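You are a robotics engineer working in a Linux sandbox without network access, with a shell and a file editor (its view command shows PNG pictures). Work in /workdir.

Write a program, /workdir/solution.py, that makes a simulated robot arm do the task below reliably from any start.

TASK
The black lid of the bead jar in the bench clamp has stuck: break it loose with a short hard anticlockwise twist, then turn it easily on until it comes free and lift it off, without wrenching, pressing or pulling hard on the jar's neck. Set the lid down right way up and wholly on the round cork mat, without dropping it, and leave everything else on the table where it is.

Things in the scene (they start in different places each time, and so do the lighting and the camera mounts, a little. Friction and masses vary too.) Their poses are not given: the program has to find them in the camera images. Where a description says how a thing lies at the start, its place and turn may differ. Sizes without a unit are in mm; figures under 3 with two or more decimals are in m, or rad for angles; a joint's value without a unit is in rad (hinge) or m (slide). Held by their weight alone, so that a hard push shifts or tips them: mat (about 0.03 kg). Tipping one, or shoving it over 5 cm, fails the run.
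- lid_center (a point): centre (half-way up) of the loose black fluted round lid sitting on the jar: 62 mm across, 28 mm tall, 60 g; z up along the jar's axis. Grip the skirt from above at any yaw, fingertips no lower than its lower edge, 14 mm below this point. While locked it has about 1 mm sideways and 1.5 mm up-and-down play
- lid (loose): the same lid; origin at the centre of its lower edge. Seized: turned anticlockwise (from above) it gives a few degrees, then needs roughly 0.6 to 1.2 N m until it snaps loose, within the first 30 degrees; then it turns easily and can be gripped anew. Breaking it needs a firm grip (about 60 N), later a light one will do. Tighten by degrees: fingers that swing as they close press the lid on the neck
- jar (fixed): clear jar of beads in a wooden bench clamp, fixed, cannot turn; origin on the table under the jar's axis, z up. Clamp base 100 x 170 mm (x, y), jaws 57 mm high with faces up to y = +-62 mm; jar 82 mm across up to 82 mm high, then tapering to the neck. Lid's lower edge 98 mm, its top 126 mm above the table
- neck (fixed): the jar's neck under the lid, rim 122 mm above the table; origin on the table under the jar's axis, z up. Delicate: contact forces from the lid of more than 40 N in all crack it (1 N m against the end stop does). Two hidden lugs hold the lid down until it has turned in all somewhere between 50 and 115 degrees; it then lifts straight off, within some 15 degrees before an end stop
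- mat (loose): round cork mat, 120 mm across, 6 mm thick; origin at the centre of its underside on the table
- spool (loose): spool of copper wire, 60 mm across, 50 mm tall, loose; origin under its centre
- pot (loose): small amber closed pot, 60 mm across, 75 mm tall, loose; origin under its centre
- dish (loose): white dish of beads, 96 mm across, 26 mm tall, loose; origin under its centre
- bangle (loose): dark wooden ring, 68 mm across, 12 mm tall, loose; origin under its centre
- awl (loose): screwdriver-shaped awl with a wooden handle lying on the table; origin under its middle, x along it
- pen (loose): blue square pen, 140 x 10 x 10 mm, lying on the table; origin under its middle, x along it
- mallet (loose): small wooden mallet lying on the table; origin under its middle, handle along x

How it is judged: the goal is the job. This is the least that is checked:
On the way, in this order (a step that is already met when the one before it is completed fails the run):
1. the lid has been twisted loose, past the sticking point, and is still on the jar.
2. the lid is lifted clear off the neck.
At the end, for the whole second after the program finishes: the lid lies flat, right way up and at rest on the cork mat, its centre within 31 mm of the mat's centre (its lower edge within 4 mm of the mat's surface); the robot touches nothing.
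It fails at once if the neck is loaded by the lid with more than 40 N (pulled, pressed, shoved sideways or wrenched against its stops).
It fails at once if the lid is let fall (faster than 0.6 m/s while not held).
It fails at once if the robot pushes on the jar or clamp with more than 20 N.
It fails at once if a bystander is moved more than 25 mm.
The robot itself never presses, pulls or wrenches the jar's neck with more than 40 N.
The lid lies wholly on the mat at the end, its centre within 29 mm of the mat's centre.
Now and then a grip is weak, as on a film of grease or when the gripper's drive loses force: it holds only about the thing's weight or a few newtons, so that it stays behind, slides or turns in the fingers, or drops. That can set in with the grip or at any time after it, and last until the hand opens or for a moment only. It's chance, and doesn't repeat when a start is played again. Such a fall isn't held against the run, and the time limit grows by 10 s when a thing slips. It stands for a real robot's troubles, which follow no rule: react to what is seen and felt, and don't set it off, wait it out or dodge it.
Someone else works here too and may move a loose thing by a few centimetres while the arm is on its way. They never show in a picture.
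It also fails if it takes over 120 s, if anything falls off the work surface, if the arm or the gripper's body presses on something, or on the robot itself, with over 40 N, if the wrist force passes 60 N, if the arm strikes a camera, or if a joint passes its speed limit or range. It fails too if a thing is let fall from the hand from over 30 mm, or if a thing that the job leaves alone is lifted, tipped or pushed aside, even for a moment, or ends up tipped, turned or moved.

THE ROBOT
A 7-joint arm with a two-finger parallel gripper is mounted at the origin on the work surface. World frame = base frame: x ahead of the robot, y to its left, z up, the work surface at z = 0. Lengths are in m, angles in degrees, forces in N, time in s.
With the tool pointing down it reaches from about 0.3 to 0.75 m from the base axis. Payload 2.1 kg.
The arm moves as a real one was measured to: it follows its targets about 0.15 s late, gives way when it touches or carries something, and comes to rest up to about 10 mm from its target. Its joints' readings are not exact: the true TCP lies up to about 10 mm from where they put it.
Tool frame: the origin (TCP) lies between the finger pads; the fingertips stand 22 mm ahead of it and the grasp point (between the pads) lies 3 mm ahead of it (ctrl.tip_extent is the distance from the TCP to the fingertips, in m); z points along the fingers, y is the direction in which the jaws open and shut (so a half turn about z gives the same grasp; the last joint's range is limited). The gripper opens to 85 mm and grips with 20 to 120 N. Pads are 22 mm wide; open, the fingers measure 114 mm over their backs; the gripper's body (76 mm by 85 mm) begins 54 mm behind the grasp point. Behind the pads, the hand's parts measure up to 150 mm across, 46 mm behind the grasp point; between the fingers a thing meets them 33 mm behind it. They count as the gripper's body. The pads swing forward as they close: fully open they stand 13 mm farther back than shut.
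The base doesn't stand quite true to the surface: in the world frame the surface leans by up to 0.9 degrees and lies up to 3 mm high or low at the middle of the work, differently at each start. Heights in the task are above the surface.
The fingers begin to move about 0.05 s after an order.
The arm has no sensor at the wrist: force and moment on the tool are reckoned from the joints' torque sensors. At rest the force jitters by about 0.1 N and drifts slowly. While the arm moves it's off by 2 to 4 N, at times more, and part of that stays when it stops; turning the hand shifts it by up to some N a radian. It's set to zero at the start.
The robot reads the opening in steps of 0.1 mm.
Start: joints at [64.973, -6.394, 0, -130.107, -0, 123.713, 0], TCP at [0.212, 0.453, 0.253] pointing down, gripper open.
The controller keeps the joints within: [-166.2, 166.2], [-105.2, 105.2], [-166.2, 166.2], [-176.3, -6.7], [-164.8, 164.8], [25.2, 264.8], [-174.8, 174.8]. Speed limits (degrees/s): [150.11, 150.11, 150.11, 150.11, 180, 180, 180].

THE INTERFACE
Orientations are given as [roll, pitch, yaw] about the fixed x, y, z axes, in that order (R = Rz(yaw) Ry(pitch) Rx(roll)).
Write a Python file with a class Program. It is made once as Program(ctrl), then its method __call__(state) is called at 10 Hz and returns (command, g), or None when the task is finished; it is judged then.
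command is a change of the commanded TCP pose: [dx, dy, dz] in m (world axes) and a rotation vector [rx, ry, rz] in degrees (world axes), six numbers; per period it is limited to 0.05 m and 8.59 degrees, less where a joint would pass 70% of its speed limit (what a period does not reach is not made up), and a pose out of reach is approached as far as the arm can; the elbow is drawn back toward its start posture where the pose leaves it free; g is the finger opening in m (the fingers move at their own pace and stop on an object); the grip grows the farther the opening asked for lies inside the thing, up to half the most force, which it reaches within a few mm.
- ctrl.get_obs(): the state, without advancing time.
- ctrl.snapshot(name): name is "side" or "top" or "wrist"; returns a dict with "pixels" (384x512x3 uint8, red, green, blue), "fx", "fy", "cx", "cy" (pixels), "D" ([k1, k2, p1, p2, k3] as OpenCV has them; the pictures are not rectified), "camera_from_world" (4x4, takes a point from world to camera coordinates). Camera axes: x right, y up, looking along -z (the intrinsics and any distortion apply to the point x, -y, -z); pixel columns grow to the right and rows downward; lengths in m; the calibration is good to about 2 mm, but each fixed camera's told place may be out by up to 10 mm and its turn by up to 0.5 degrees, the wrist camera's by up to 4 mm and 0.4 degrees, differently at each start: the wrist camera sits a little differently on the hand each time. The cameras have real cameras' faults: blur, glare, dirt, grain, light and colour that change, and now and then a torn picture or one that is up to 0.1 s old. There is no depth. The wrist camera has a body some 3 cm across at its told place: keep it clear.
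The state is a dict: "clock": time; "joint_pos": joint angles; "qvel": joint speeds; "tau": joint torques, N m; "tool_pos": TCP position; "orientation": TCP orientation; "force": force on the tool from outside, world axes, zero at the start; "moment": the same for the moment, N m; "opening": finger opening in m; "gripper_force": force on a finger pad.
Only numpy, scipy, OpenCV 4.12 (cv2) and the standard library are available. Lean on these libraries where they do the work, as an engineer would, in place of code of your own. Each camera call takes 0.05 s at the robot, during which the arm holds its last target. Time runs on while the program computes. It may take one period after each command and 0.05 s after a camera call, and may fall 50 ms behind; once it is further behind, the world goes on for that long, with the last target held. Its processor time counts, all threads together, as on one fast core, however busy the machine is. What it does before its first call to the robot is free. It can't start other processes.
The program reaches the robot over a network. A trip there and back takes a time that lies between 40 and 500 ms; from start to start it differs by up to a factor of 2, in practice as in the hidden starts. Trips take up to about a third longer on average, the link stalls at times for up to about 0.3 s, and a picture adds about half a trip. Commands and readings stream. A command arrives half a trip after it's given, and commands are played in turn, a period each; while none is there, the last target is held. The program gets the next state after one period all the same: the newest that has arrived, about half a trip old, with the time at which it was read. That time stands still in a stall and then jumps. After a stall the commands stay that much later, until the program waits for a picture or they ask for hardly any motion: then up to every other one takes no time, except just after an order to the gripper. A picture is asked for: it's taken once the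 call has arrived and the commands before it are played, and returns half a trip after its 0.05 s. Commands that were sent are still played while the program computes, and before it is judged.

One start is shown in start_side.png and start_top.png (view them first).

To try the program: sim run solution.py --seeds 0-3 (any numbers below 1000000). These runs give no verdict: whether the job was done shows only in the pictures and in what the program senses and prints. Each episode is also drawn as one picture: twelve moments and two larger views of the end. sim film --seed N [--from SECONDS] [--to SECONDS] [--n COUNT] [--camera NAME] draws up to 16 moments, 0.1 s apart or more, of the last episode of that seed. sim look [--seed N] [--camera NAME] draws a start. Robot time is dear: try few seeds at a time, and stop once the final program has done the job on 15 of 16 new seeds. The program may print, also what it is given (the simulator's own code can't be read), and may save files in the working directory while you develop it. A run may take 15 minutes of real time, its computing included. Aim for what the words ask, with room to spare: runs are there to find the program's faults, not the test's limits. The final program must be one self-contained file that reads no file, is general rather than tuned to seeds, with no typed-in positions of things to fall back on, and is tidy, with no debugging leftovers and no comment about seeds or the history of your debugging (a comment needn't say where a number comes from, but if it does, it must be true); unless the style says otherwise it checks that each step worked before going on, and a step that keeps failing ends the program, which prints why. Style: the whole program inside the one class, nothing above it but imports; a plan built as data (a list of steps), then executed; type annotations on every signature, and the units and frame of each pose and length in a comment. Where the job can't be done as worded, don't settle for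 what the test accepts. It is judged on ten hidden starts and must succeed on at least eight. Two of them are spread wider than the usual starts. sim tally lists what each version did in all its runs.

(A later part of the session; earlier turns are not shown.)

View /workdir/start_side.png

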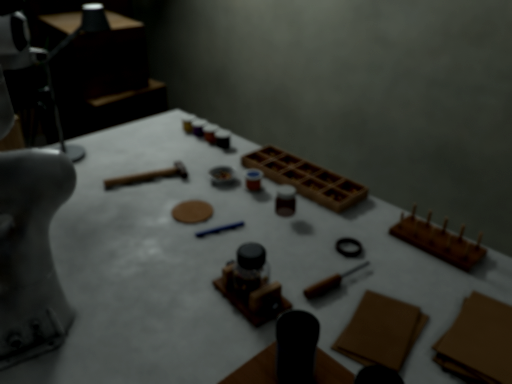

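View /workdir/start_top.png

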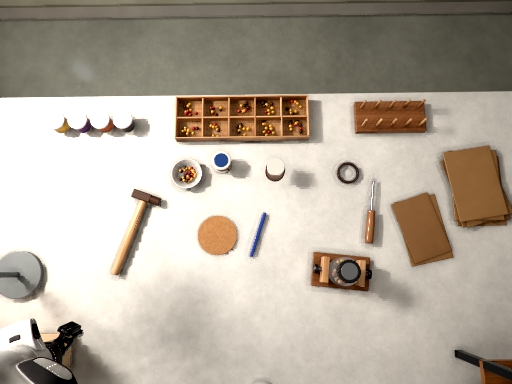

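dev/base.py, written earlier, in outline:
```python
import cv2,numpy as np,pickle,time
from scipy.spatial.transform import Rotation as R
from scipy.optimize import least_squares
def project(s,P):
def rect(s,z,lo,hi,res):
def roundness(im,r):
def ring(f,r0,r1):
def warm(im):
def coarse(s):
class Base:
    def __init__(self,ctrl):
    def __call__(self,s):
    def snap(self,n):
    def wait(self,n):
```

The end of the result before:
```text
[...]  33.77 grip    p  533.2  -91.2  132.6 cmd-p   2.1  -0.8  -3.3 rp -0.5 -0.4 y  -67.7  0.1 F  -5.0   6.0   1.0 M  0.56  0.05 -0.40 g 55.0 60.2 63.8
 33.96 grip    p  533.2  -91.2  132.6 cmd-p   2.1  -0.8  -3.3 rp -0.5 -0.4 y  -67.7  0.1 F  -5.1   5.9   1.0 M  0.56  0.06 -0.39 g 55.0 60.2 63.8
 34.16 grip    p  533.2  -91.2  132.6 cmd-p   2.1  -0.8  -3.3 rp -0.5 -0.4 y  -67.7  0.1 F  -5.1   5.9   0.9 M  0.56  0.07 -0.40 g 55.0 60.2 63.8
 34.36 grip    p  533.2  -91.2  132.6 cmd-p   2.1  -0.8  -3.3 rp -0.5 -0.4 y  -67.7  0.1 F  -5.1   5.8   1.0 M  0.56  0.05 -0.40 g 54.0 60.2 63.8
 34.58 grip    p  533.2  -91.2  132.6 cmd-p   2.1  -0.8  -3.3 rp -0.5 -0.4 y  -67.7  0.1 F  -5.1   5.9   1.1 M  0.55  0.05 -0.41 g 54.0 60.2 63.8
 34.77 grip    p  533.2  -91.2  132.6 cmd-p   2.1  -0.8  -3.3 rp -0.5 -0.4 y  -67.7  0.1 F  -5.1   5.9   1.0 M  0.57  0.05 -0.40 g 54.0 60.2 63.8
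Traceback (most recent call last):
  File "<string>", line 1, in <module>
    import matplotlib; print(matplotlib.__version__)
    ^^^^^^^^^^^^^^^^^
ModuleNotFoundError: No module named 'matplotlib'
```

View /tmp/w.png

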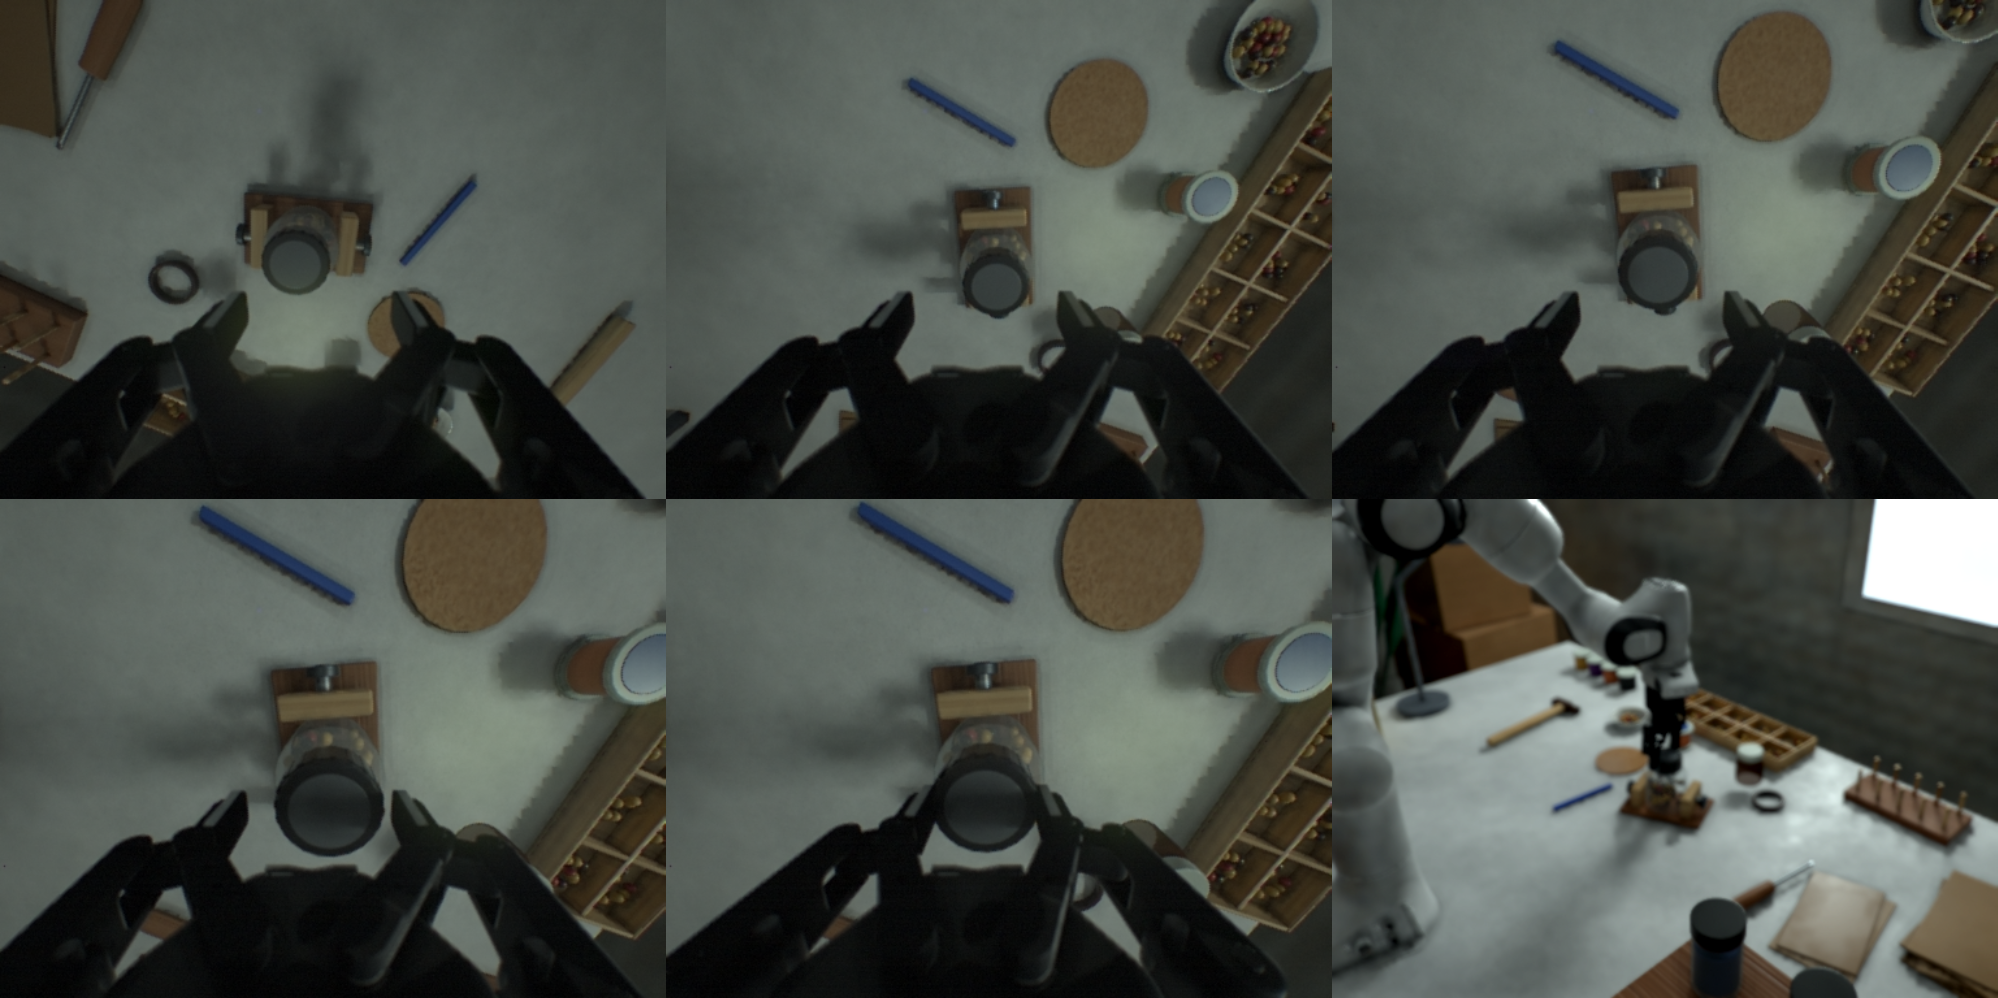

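```bash
cd /workdir; cat > dev/plot.py <<'E'
import numpy as np,cv2
COL=[(200,0,0),(0,140,0),(0,0,220),(0,0,0),(180,0,180)]
def plot(t,panels,out,tags=None,W=1500,H=170):
    t=np.array(t); ims=[]
    for name,Y in panels:
        Y=np.array(Y,float).reshape(len(t),-1); im=np.full((H,W,3),255,np.uint8); lo,hi=Y.min(),Y.max()+1e-9
        px=(60+(t-t[0])/(t[-1]-t[0])*(W-70)).astype(int); f=lambda y:(H-8-(y-lo)/(hi-lo)*(H-22)).astype(int)
        for v in np.linspace(lo,hi,5): y=int(f(np.array(v))); cv2.line(im,(60,y),(W,y),(225,)*3); cv2.putText(im,f'{v:.2f}',(2,y+4),0,.38,(0,0,0))
        if lo<0<hi: y=int(f(np.array(0.))); cv2.line(im,(60,y),(W,y),(150,)*3)
        if tags:
            for i in range(len(t)):
                if i==0 or tags[i]!=tags[i-1]:
                    cv2.line(im,(px[i],0),(px[i],H),(190,)*3)
                    if not ims: cv2.putText(im,f'{tags[i][:9]} {t[i]:.0f}',(px[i]+2,24+12*(i%5)),0,.38,(0,90,160))
        for k in range(Y.shape[1]): cv2.polylines(im,[np.c_[px,f(Y[:,k])].astype(np.int32)],False,COL[k%5],1,cv2.LINE_AA)
        cv2.putText(im,name,(64,11),0,.42,(0,0,0)); ims.append(im)
    cv2.imwrite(out,np.vstack(ims))
E
python3 -c "
import sys; sys.path.insert(0,'dev')
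from plot import *; from base import *; import glob
log,pics=pickle.load(open(glob.glob('data/p1*')[0],'rb'))
A=lambda k:np.array([l[k] for l in log])
plot(A('clock'),[('yaw',A('orientation')[:,2]),('tau7, -Mz',np.c_[A('tau')[:,6],-A('moment')[:,2]]),('F',A('force')),('Mxy',A('moment')[:,:2]),('tau56',A('tau')[:,4:6]-A('tau')[0,4:6])],'/tmp/p.png',list(A('tag')))
ims=[]
for p in pics:
  if p['name']=='wrist':
    im,X,Y=rect(p,.131,(.534-.055,-.091-.055),(.534+.055,-.091+.055),.0003); ims.append(np.clip(im[:,:,::-1]*2.2,0,255).astype(np.uint8))
cv2.imwrite('/tmp/w.png',np.hstack(ims))
for p in pics:
  if p['name']=='wrist':
    T=np.eye(4);T[:3,:3]=R.from_euler('xyz',p['s']['orientation'],degrees=True).as_matrix();T[:3,3]=p['s']['tool_pos']
    print((np.linalg.inv(T)@np.linalg.inv(p['camera_from_world']))[:3].round(4).ravel())
"
```

View /tmp/p.png

View /tmp/w.png

```text
[-6.000e-04 -9.597e-01 -2.810e-01 -7.160e-02 -1.000e+00  5.000e-04
  4.000e-04 -4.500e-03 -3.000e-04  2.810e-01 -9.597e-01 -1.216e-01]
[-5.000e-04 -9.597e-01 -2.810e-01 -7.160e-02 -1.000e+00  4.000e-04
  4.000e-04 -4.500e-03 -3.000e-04  2.810e-01 -9.597e-01 -1.216e-01]
[-5.000e-04 -9.597e-01 -2.811e-01 -7.160e-02 -1.000e+00  4.000e-04
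  4.000e-04 -4.500e-03 -2.000e-04  2.811e-01 -9.597e-01 -1.216e-01]
[-5.000e-04 -9.597e-01 -2.810e-01 -7.160e-02 -1.000e+00  4.000e-04
  4.000e-04 -4.500e-03 -3.000e-04  2.810e-01 -9.597e-01 -1.216e-01]
[-5.000e-04 -9.597e-01 -2.810e-01 -7.160e-02 -1.000e+00  4.000e-04
  4.000e-04 -4.500e-03 -3.000e-04  2.810e-01 -9.597e-01 -1.216e-01]
```

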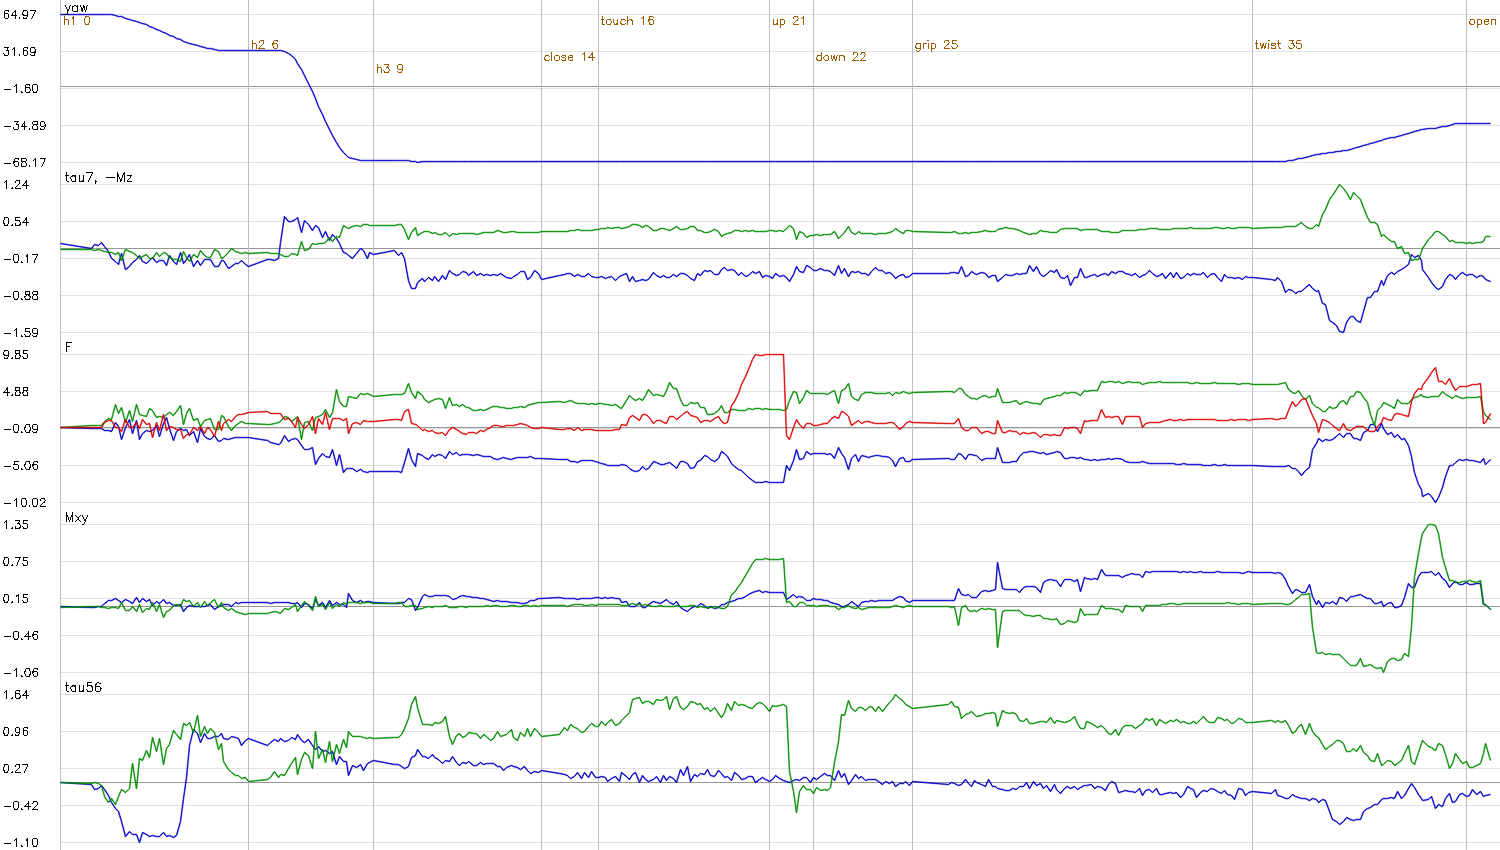

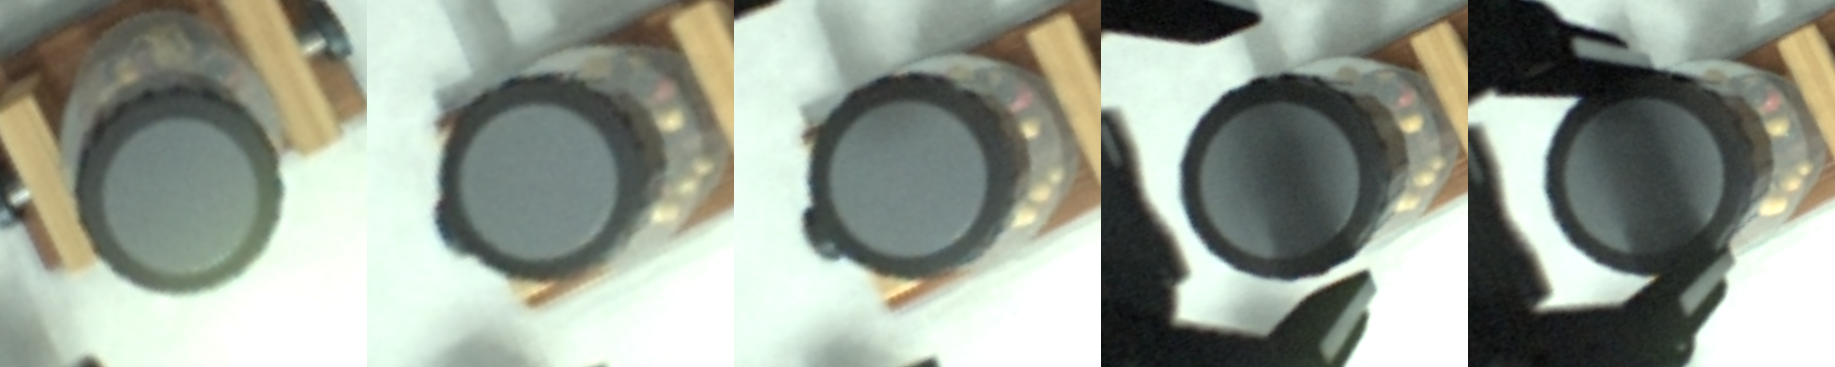

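```bash
cd /workdir; cat > solution.py <<'E'
from collections import Counter
from typing import Any, Generator, Iterator, Optional

import cv2
import numpy as np
from scipy.optimize import least_squares
from scipy.spatial.transform import Rotation


class Program:
    """Twist the stuck lid off the bead jar and set it down on the cork mat."""

    Outcome = Generator[None, None, Optional[str]]

    LID_RADIUS = 0.031
    LID_DISC_RADIUS = 0.024
    LID_HEIGHT = 0.028
    LID_TOP_ON_JAR = 0.126
    MAT_RADIUS = 0.060
    MAT_TOP = 0.006
    BENCH_CENTRE = np.array([0.53, 0.0])
    BENCH_HALF = np.array([0.29, 0.46])

    OPEN = 0.085
    GRIP_DEPTH = 0.003
    WRIST_LEVER = 0.22
    LIGHT_GRIP = 16.0
    FIRM_GRIP = 60.0
    CARRY_GRIP = 35.0
    PULL = 7.0
    CARRY_HEIGHT = 0.175
    MAX_FAILURES = 4

    def __init__(self, ctrl: Any) -> None:
        self.ctrl = ctrl
        self.state = ctrl.get_obs()
        self.target = np.r_[self.state["tool_pos"], 0.0, 0.0, self.state["orientation"][2]]
        self.sent = self.target.copy()
        self.parked = self.target.copy()
        self.opening = self.OPEN
        self.zero = np.zeros(4)
        self.lid = np.zeros(3)
        self.mat = np.zeros(3)
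        self.jar = np.zeros(3)
        self.camera_shift: Optional[np.ndarray] = None
        self.hold_height = 0.0
        self.step = ""
        self.plan = [
            ("survey", self._survey, "survey"),
            ("sight lid", self._sight_lid, "sight lid"),
            ("grip", self._grip, "sight lid"),
            ("break loose", self._break_loose, "sight lid"),
            ("turn free", self._turn_free, "sight lid"),
            ("lift", self._lift, "sight lid"),
            ("carry", self._carry, "carry"),
            ("set down", self._set_down, "carry"),
            ("inspect", self._inspect, "inspect"),
        ]
        self.running = self._execute()

    def __call__(self, state: dict) -> Optional[tuple[np.ndarray, float]]:
        self.state = state
        try:
            next(self.running)
        except StopIteration:
            return None
        turn = self._rotation(self.target) * self._rotation(self.sent).inv()
        command = np.r_[self.target[:3] - self.sent[:3], turn.as_rotvec(degrees=True)]
        self.sent = self.target.copy()
        return command, self.opening

    def _execute(self) -> Iterator[None]:
        names = [name for name, _, _ in self.plan]
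        failures: Counter = Counter()
        index = 0
        while index < len(self.plan):
            self.step, action, fallback = self.plan[index]
            problem = yield from action()
            if problem is None:
                index += 1
                continue
            failures[self.step] += 1
            print(f"{self.state['clock']:.1f} s, {self.step}: {problem}")
            if failures[self.step] >= self.MAX_FAILURES:
                print(f"Giving up: '{self.step}' keeps failing.")
                return
            index = names.index(fallback)
        print("Done: the lid lies on the mat.")

    # ---- steps ----

    def _survey(self) -> Outcome:
        yield from self._hold(1)
        self.first_view = self.ctrl.snapshot("top")
        mat = self._find_mat(self.first_view, self.BENCH_CENTRE, self.BENCH_HALF)
        jar = self._find_jar(self.first_view)
        if mat is None or jar is None:
            return "the jar or the mat is not to be seen"
        self.mat, self.jar, self.lid = mat, jar, jar.copy()
        return None

    def _sight_lid(self) -> Outcome:
        yield from self._let_go()
        yaw = self._bearing(self.lid)
        views = [(0.085, yaw + 90.0), (0.065, yaw)] if self.camera_shift is None else [(0.065, yaw)]
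        sightings, axes = [], []
        for height, view_yaw in views:
            yield from self._move(self._upright(self.lid + [0.0, 0.0, height], view_yaw))
            yield from self._hold(4)
            lid = self._measure_lid(self.ctrl.snapshot("wrist"), self.lid)
            if lid is None:
                return "the wrist camera does not see the lid"
            sightings.append(lid)
            axes.append(self._rotation(self.target).as_matrix()[:2, :2])
        if self.camera_shift is None:
            self.camera_shift = np.linalg.solve(axes[0] - axes[1], (sightings[1] - sightings[0])[:2])
        self.lid = sightings[-1] + np.r_[axes[-1] @ self.camera_shift, 0.0]
        return None

    def _grip(self) -> Outcome:
        grasp = self._upright(self.lid - [0.0, 0.0, self.GRIP_DEPTH], self.target[5])
        drop = np.array([0.0, 0.0, 0.025, 0.0, 0.0, 0.0])
        yield from self._move(grasp + drop, speed=0.08)
        yield from self._settle(grasp + drop, 0.002)
        self._tare()
        yield from self._move(self.target - drop, speed=0.04)
        yield from self._settle(grasp, 0.0012)
        self._tare()
        for self.opening in np.linspace(0.080, 2 * self.LID_RADIUS + 0.002, 5):
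            yield
        yield from self._squeeze(self.LIGHT_GRIP)
        if not self._holding():
            return "nothing between the fingers"
        return None

    def _break_loose(self) -> Outcome:
        yield from self._squeeze(self.FIRM_GRIP)
        start, rest = self._pose()[5], self._load()[3]
        peak = 0.0
        for _ in range(80):
            torque = rest - self._load()[3]
            peak = max(peak, torque)
            turned = self._pose()[5] - start
            if turned > 32.0:
                break
            if self.target[5] - start < 36.0:
                self.target[5] += 1.5
            self._comply()
            yield
        if peak < 0.35:
            return "the fingers turned without the lid"
        return None

    def _turn_free(self) -> Outcome:
        yield from self._squeeze(self.LIGHT_GRIP)
        for _ in range(20):
            self._comply(self.PULL)
            yield
        level = self._pose()[2]
        start = self._pose()[5]
        for _ in range(200):
            pose = self._pose()
            if pose[2] - level > 0.004:
                return None
            if pose[5] - start > 110:
                break
            if -self._load()[2] > 0.6 * self.PULL and pose[2] - level < 0.002 and self.target[5] - pose[5] < 7.0:
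                self.target[5] += 0.9
            self._comply(self.PULL)
            yield
        return "the lid does not come free"

    def _lift(self) -> Outcome:
        for _ in range(100):
            pose = self._pose()
            if not self._holding():
                return "the lid stayed behind"
            if pose[2] > self.lid[2] + 0.028:
                return None
            self._comply(None)
            if self.target[2] - pose[2] < 0.013:
                self.target[2] += 0.0015
            yield
        return "the lid does not lift"

    def _carry(self) -> Outcome:
        self.opening = 2 * self.LID_RADIUS - 0.002
        yield from self._move(np.r_[self.target[:2], self.CARRY_HEIGHT, self.target[3:]], speed=0.1)
        yield from self._move(self._upright(np.r_[self.mat[:2], self.CARRY_HEIGHT], self._bearing(self.mat)))
        for height in (0.065, None):
            yield from self._hold(4)
            mat = self._find_mat(self.ctrl.snapshot("wrist"), self.mat[:2], np.array([0.08, 0.08]), True)
            if not self._holding():
                return "the lid slipped out"
            if mat is None:
                return "the mat is not to be seen"
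            self.mat = mat
            if height:
                yield from self._move(self._upright(np.r_[self.mat[:2], height], self.target[5]), speed=0.15)
        return None

    def _set_down(self) -> Outcome:
        yield from self._settle(self._upright(np.r_[self.mat[:2], 0.062], self.target[5]), 0.003)
        self._tare()
        for _ in range(60):
            if self._load()[2] > 4.0:
                break
            self.target[2] -= 0.0012
            yield
        else:
            return "no touch"
        self.lid = np.r_[self._pose()[:2], self._pose()[2] + self.GRIP_DEPTH]
        yield from self._let_go()
        return None

    def _inspect(self) -> Outcome:
        yield from self._move(self._upright(self.lid + [0, 0, 0.085], self.target[5]))
        yield from self._hold(4)
        view = self.ctrl.snapshot("wrist")
        lid = self._measure_lid(view, self.lid)
        mat = self._find_mat(view, self.mat[:2], np.array([0.08, 0.08]))
        print(lid, mat)
        if lid is None or mat is None:
            return "not seen"
        return None

    # ---- motion ----

    @staticmethod
    def _rotation(pose: np.ndarray) -> Rotation:
        lean = Rotation.from_rotvec([pose[3], pose[4], 0.0], degrees=True)
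        return lean * Rotation.from_euler("xyz", [180.0, 0.0, pose[5]], degrees=True)

    @staticmethod
    def _upright(point: np.ndarray, yaw: float) -> np.ndarray:
        return np.r_[point, 0.0, 0.0, yaw]

    @staticmethod
    def _bearing(point: np.ndarray) -> float:
        return float(np.degrees(np.arctan2(point[1], point[0])))

    def _pose(self) -> np.ndarray:
        fingers = Rotation.from_euler("xyz", self.state["orientation"], degrees=True).apply([0.0, 0.0, 1.0])
        yaw = self.target[5] + (self.state["orientation"][2] - self.target[5] + 180.0) % 360.0 - 180.0
        return np.r_[self.state["tool_pos"], np.degrees([fingers[1], -fingers[0]]), yaw]

    def _load(self) -> np.ndarray:
        mx, my, mz = self.state["moment"]
        return np.array([-my / self.WRIST_LEVER, mx / self.WRIST_LEVER, self.state["force"][2], mz]) - self.zero

    def _tare(self) -> None:
        self.zero = self.zero + self._load()

    def _holding(self) -> bool:
        return self.state["gripper_force"] > 2.0 or self.state["opening"] > self.opening + 0.0004

    def _hold(self, periods: int) -> Iterator[None]:
        for _ in range(periods):
            yield

    def _move(self, goal: np.ndarray, speed: float = 0.35) -> Iterator[None]:
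        start, way = self.target.copy(), goal - self.target
        seconds = np.pi / 2 * max(np.linalg.norm(way[:3]) / speed, abs(way[5]) / 75.0, 0.2)
        for phase in np.linspace(0.0, np.pi, int(np.ceil(10 * seconds)) + 1)[1:]:
            self.target = start + way * (1.0 - np.cos(phase)) / 2.0
            yield

    def _settle(self, goal: np.ndarray, tolerance: float) -> Iterator[None]:
        yield from self._hold(6)
        for _ in range(30):
            error = goal - self._pose()
            if np.linalg.norm(error[:3]) < tolerance and np.linalg.norm(error[3:5]) < 300 * tolerance:
                return
            self.target[:5] += 0.12 * error[:5]
            yield

    def _comply(self, pull: Optional[float] = 0.0) -> None:
        load = self._load()
        self.target[:2] += np.clip(0.00008 * load[:2], -0.0006, 0.0006)
        if pull is not None:
            self.target[2] += np.clip(0.00008 * (load[2] + pull), -0.0008, 0.0008)

    def _squeeze(self, force: float) -> Iterator[None]:
        goal = 2 * self.LID_RADIUS + 0.0001 - force / 19000.0
        for self.opening in np.linspace(self.opening, goal, 8):
            self._comply()
            yield
        for _ in range(7):
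            self._comply()
            yield

    def _let_go(self) -> Iterator[None]:
        if self.opening == self.OPEN:
            return
        for _ in range(6):
            self._comply()
            yield
        for self.opening in np.linspace(self.opening, 2 * self.LID_RADIUS + 0.003, 4):
            yield
        self.opening = self.OPEN
        yield from self._hold(4)
        yield from self._move(self.target + [0, 0, 0.04, 0, 0, 0], speed=0.08)

    # ---- vision ----

    @staticmethod
    def _plan_view(view: dict, centre: np.ndarray, half: np.ndarray, height: float, cell: float,
                   last_row: float = np.inf) -> tuple[np.ndarray, np.ndarray, np.ndarray]:
        cols, rows = 2 * np.round(half / cell).astype(int) + 1
        corner = centre - cell * np.array([cols // 2, rows // 2])
        world_from_cell = np.array([[cell, 0, corner[0]], [0, cell, corner[1]], [0, 0, height], [0, 0, 1]])
        camera_from_cell = np.diag([1, -1, -1]) @ view["camera_from_world"][:3] @ world_from_cell
        lens = np.array([[view["fx"], 0, view["cx"]], [0, view["fy"], view["cy"]], [0, 0, 1]])
        u, v = cv2.initUndistortRectifyMap(lens, np.asarray(view["D"], float), np.linalg.inv(camera_from_cell),
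                                           np.eye(3), (int(cols), int(rows)), cv2.CV_32FC1)
        pixels = view["pixels"].astype(np.float32)
        image = cv2.remap(pixels, u, v, cv2.INTER_LINEAR, borderMode=cv2.BORDER_REPLICATE)
        seen = (u >= 0) & (u < pixels.shape[1]) & (v >= 0) & (v < min(last_row, pixels.shape[0]))
        places = corner + cell * np.dstack(np.meshgrid(np.arange(cols), np.arange(rows)))
        return image, seen.astype(np.float32), places

    @staticmethod
    def _offsets(radius: float) -> np.ndarray:
        steps = np.arange(-int(radius) - 3, int(radius) + 4)
        return steps[None, :] + 1j * steps[:, None]

    def _roundness(self, image: np.ndarray, seen: np.ndarray, radius: float) -> np.ndarray:
        smooth = cv2.GaussianBlur(image, (0, 0), 1.0)
        slope = (cv2.Sobel(smooth, -1, 1, 0) + 1j * cv2.Sobel(smooth, -1, 0, 1)) / 8.0
        energy = (np.abs(slope) ** 2).sum(axis=2)
        edges = seen * (slope ** 2).sum(axis=2) / (energy + 4.0 * np.median(energy) + 1.0)
        offsets = self._offsets(radius)
        ring = np.exp(-0.5 * ((np.abs(offsets) - radius) / 0.8) ** 2)
        ring /= ring.sum()
        radial = ring * np.exp(2j * np.angle(offsets))
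        match = cv2.filter2D(edges.real, -1, radial.real) + cv2.filter2D(edges.imag, -1, radial.imag)
        return match / np.maximum(cv2.filter2D(seen, -1, ring), 0.35)

    def _ring_mean(self, values: np.ndarray, seen: np.ndarray, inner: float, outer: float) -> np.ndarray:
        distance = np.abs(self._offsets(outer))
        ring = ((distance >= inner) & (distance <= outer)).astype(np.float32)
        return cv2.filter2D(values * seen, -1, ring) / np.maximum(cv2.filter2D(seen, -1, ring), 1.0)

    @staticmethod
    def _brownness(image: np.ndarray) -> np.ndarray:
        smooth = cv2.GaussianBlur(image, (0, 0), 1.5) + 8.0
        warmth = np.log(smooth[..., 0] / smooth[..., 2])
        return np.clip((warmth - np.median(warmth)) / 0.12, 0.0, 1.0)

    @staticmethod
    def _best(score: np.ndarray, places: np.ndarray, height: float, least: float) -> Optional[np.ndarray]:
        _, best, _, (col, row) = cv2.minMaxLoc(score)
        return np.r_[places[row, col], height] if best >= least else None

    def _find_mat(self, view: dict, centre: np.ndarray, half: np.ndarray, laden: bool = False) -> Optional[np.ndarray]:
        cell = 0.0025
        image, seen, places = self._plan_view(view, centre, half + self.MAT_RADIUS, self.MAT_TOP, cell,
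                                              view["cy"] if laden else np.inf)
        cork = self._ring_mean(self._brownness(image), seen, 0.04 / cell, 0.054 / cell)
        return self._best(self._roundness(image, seen, self.MAT_RADIUS / cell) * cork, places, self.MAT_TOP, 0.5)

    def _find_jar(self, view: dict) -> Optional[np.ndarray]:
        cell = 0.0025
        image, seen, places = self._plan_view(view, self.BENCH_CENTRE, self.BENCH_HALF, self.LID_TOP_ON_JAR, cell)
        grey = image.mean(axis=2)
        dark = np.clip((1.0 - grey / np.median(grey)) / 0.15, 0.0, 1.0)
        clamp = self._ring_mean(self._brownness(image), seen, 0.045 / cell, 0.075 / cell)
        score = (self._roundness(image, seen, self.LID_RADIUS / cell) * np.minimum(clamp / 0.35, 1.0)
                 * self._ring_mean(dark, seen, 0.0, self.LID_DISC_RADIUS / cell))
        return self._best(score, places, self.LID_TOP_ON_JAR, 0.3)

    def _measure_lid(self, view: dict, guess: np.ndarray) -> Optional[np.ndarray]:
        cell = 0.0015
        image, seen, places = self._plan_view(view, guess[:2], np.full(2, 0.075), guess[2], cell)
        score = sum(self._roundness(image, seen, r / cell) for r in (self.LID_DISC_RADIUS, self.LID_RADIUS))
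        lid = self._best(score, places, guess[2], 0.5)
        if lid is None:
            return None
        eye = np.linalg.inv(view["camera_from_world"])[:3, 3]
        cell, rays, reach = 0.00025, 72, 130
        angles = np.arange(rays) * 2 * np.pi / rays
        for band in (0.004, 0.002):
            image, _, _ = self._plan_view(view, lid[:2], np.full(2, reach * cell), lid[2], cell)
            grey = cv2.GaussianBlur(image.mean(axis=2), (0, 0), 2.0)
            polar = cv2.warpPolar(grey, (reach, rays), (reach, reach), reach, cv2.INTER_LINEAR)
            radii = cell * np.arange(reach)
            near = np.abs(radii - self.LID_DISC_RADIUS) <= band
            edge = radii[near][np.gradient(polar, axis=1)[:, near].argmin(axis=1)]
            points = edge[:, None] * np.c_[np.cos(angles), np.sin(angles)]
            fit = least_squares(lambda c: np.linalg.norm(points - c[:2], axis=1) - c[2],
                                [0.0, 0.0, self.LID_DISC_RADIUS], loss="cauchy", f_scale=0.0004)
            lid = eye + (lid + np.r_[fit.x[:2], 0.0] - eye) * self.LID_DISC_RADIUS / fit.x[2]
        if np.mean(np.abs(fit.fun) < 0.0007) < 0.6 or abs(lid[2] - guess[2]) > 0.02:
            return None
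        return lid
E
cat > dev/wrap.py <<'E'

import pickle as _pk, time as _t
_P=Program
class _C:
    def __init__(s,c,o): s.c=c; s.o=o; s.tip_extent=c.tip_extent
    def get_obs(s): return s.c.get_obs()
    def snapshot(s,n):
        x=s.c.snapshot(n); s.o.pics.append(dict(x,name=n,tag=s.o.step,s=s.c.get_obs(),lid=s.o.lid.copy(),mat=s.o.mat.copy())); return x
class Program(_P):
    def __init__(s,ctrl):
        s.log=[]; s.pics=[]; s.t0=int(_t.time()*1000); super().__init__(_C(ctrl,s))
    def dump(s): _pk.dump((s.log,s.pics),open('data/r_%d.pkl'%s.t0,'wb'))
    def __call__(s,st):
        try: r=super().__call__(st)
        except Exception:
            s.dump(); raise
        if not s.log or s.log[-1]['tag']!=s.step:
            if s.step in('grip','inspect'): print(f"  [{st['clock']:.1f}] {s.step} lid {(s.lid*1e3).round(1)} jar {(s.jar*1e3).round(1)} mat {(s.mat*1e3).round(1)} shift {None if s.camera_shift is None else (s.camera_shift*1e3).round(1)}")
        s.log.append(dict(st,p=s.target[:3].copy(),yaw=s.target[5],g=s.opening,tag=s.step,load=s._load(),pose=s._pose(),target=s.target.copy()))
        if r is None or (st['clock']>115 and len(s.log)%10==0): s.dump(); print('  log',s.t0)
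        return r
E
cat > dev/go.sh <<'E'
#!/bin/bash
cd /workdir; cat solution.py dev/wrap.py $2 > /tmp/logged.py; sim run /tmp/logged.py --seeds $1
E
chmod +x dev/go.sh
cat > dev/pl.py <<'E'
import sys,glob,pickle; sys.path.insert(0,'/workdir/dev')
from plot import *
f=sorted(glob.glob('/workdir/data/r_*'))[int(sys.argv[1])] if len(sys.argv[1])<5 else f'/workdir/data/r_{sys.argv[1]}.pkl'
log,pics=pickle.load(open(f,'rb'))
t0=float(sys.argv[3]) if len(sys.argv)>3 else [l['clock'] for l in log if l['tag']=='grip'][0]; t1=float(sys.argv[4]) if len(sys.argv)>4 else ([l['clock'] for l in log if l['tag']=='carry']+[999])[0]
log=[l for l in log if t0<=l['clock']<=t1]
A=lambda k:np.array([l[k] for l in log]); P=A('pose'); T=A('target'); L=A('load')
plot(A('clock'),[('yaw',np.c_[P[:,5],T[:,5]]),('z',np.c_[P[:,2],T[:,2]]*1e3),('xy',np.c_[P[:,:2]-np.median(P[:,:2],0),T[:,:2]-np.median(P[:,:2],0)]*1e3),('tilt',P[:,3:5]),('load xyz',L[:,:3]),('-Mz, -tau7',np.c_[-L[:,3],-A('tau')[:,6]+A('tau')[0,6]]),('grip, opening',np.c_[A('gripper_force'),A('opening')*1e3])],sys.argv[2],list(A('tag')),H=150)
E
dev/go.sh 2; python3 dev/pl.py -1 /tmp/p.png
```

View /tmp/p.png

```text
seed 2: ran (41.62 s, 0.11 s of it while the program computed)
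  peaks (forces smoothed over 0.04 s; joint_speed as a share of its limit): {'wrist_N': 7.81, 'joint_speed': 0.46}; upsets: ['mat was moved 19 mm at 27.5 s']
  printed:
      [5.3] grip lid [474.8 214.  125.9] jar [477.5 217.5 126. ] mat [497.5  -5.    6. ] shift [-5.3  1.1]
      [39.0] inspect lid [509.6 -19.7  27.9] jar [477.5 217.5 126. ] mat [510. -20.   6.] shift [-5.3  1.1]
    [ 0.51566924 -0.02097467  0.03169326] [ 0.515 -0.02   0.006]
    Done: the lid lies on the mat.
      log 1799214032920
seed 2 drawn, picture: /workdir/pics/film_3_2.png
1 run
```

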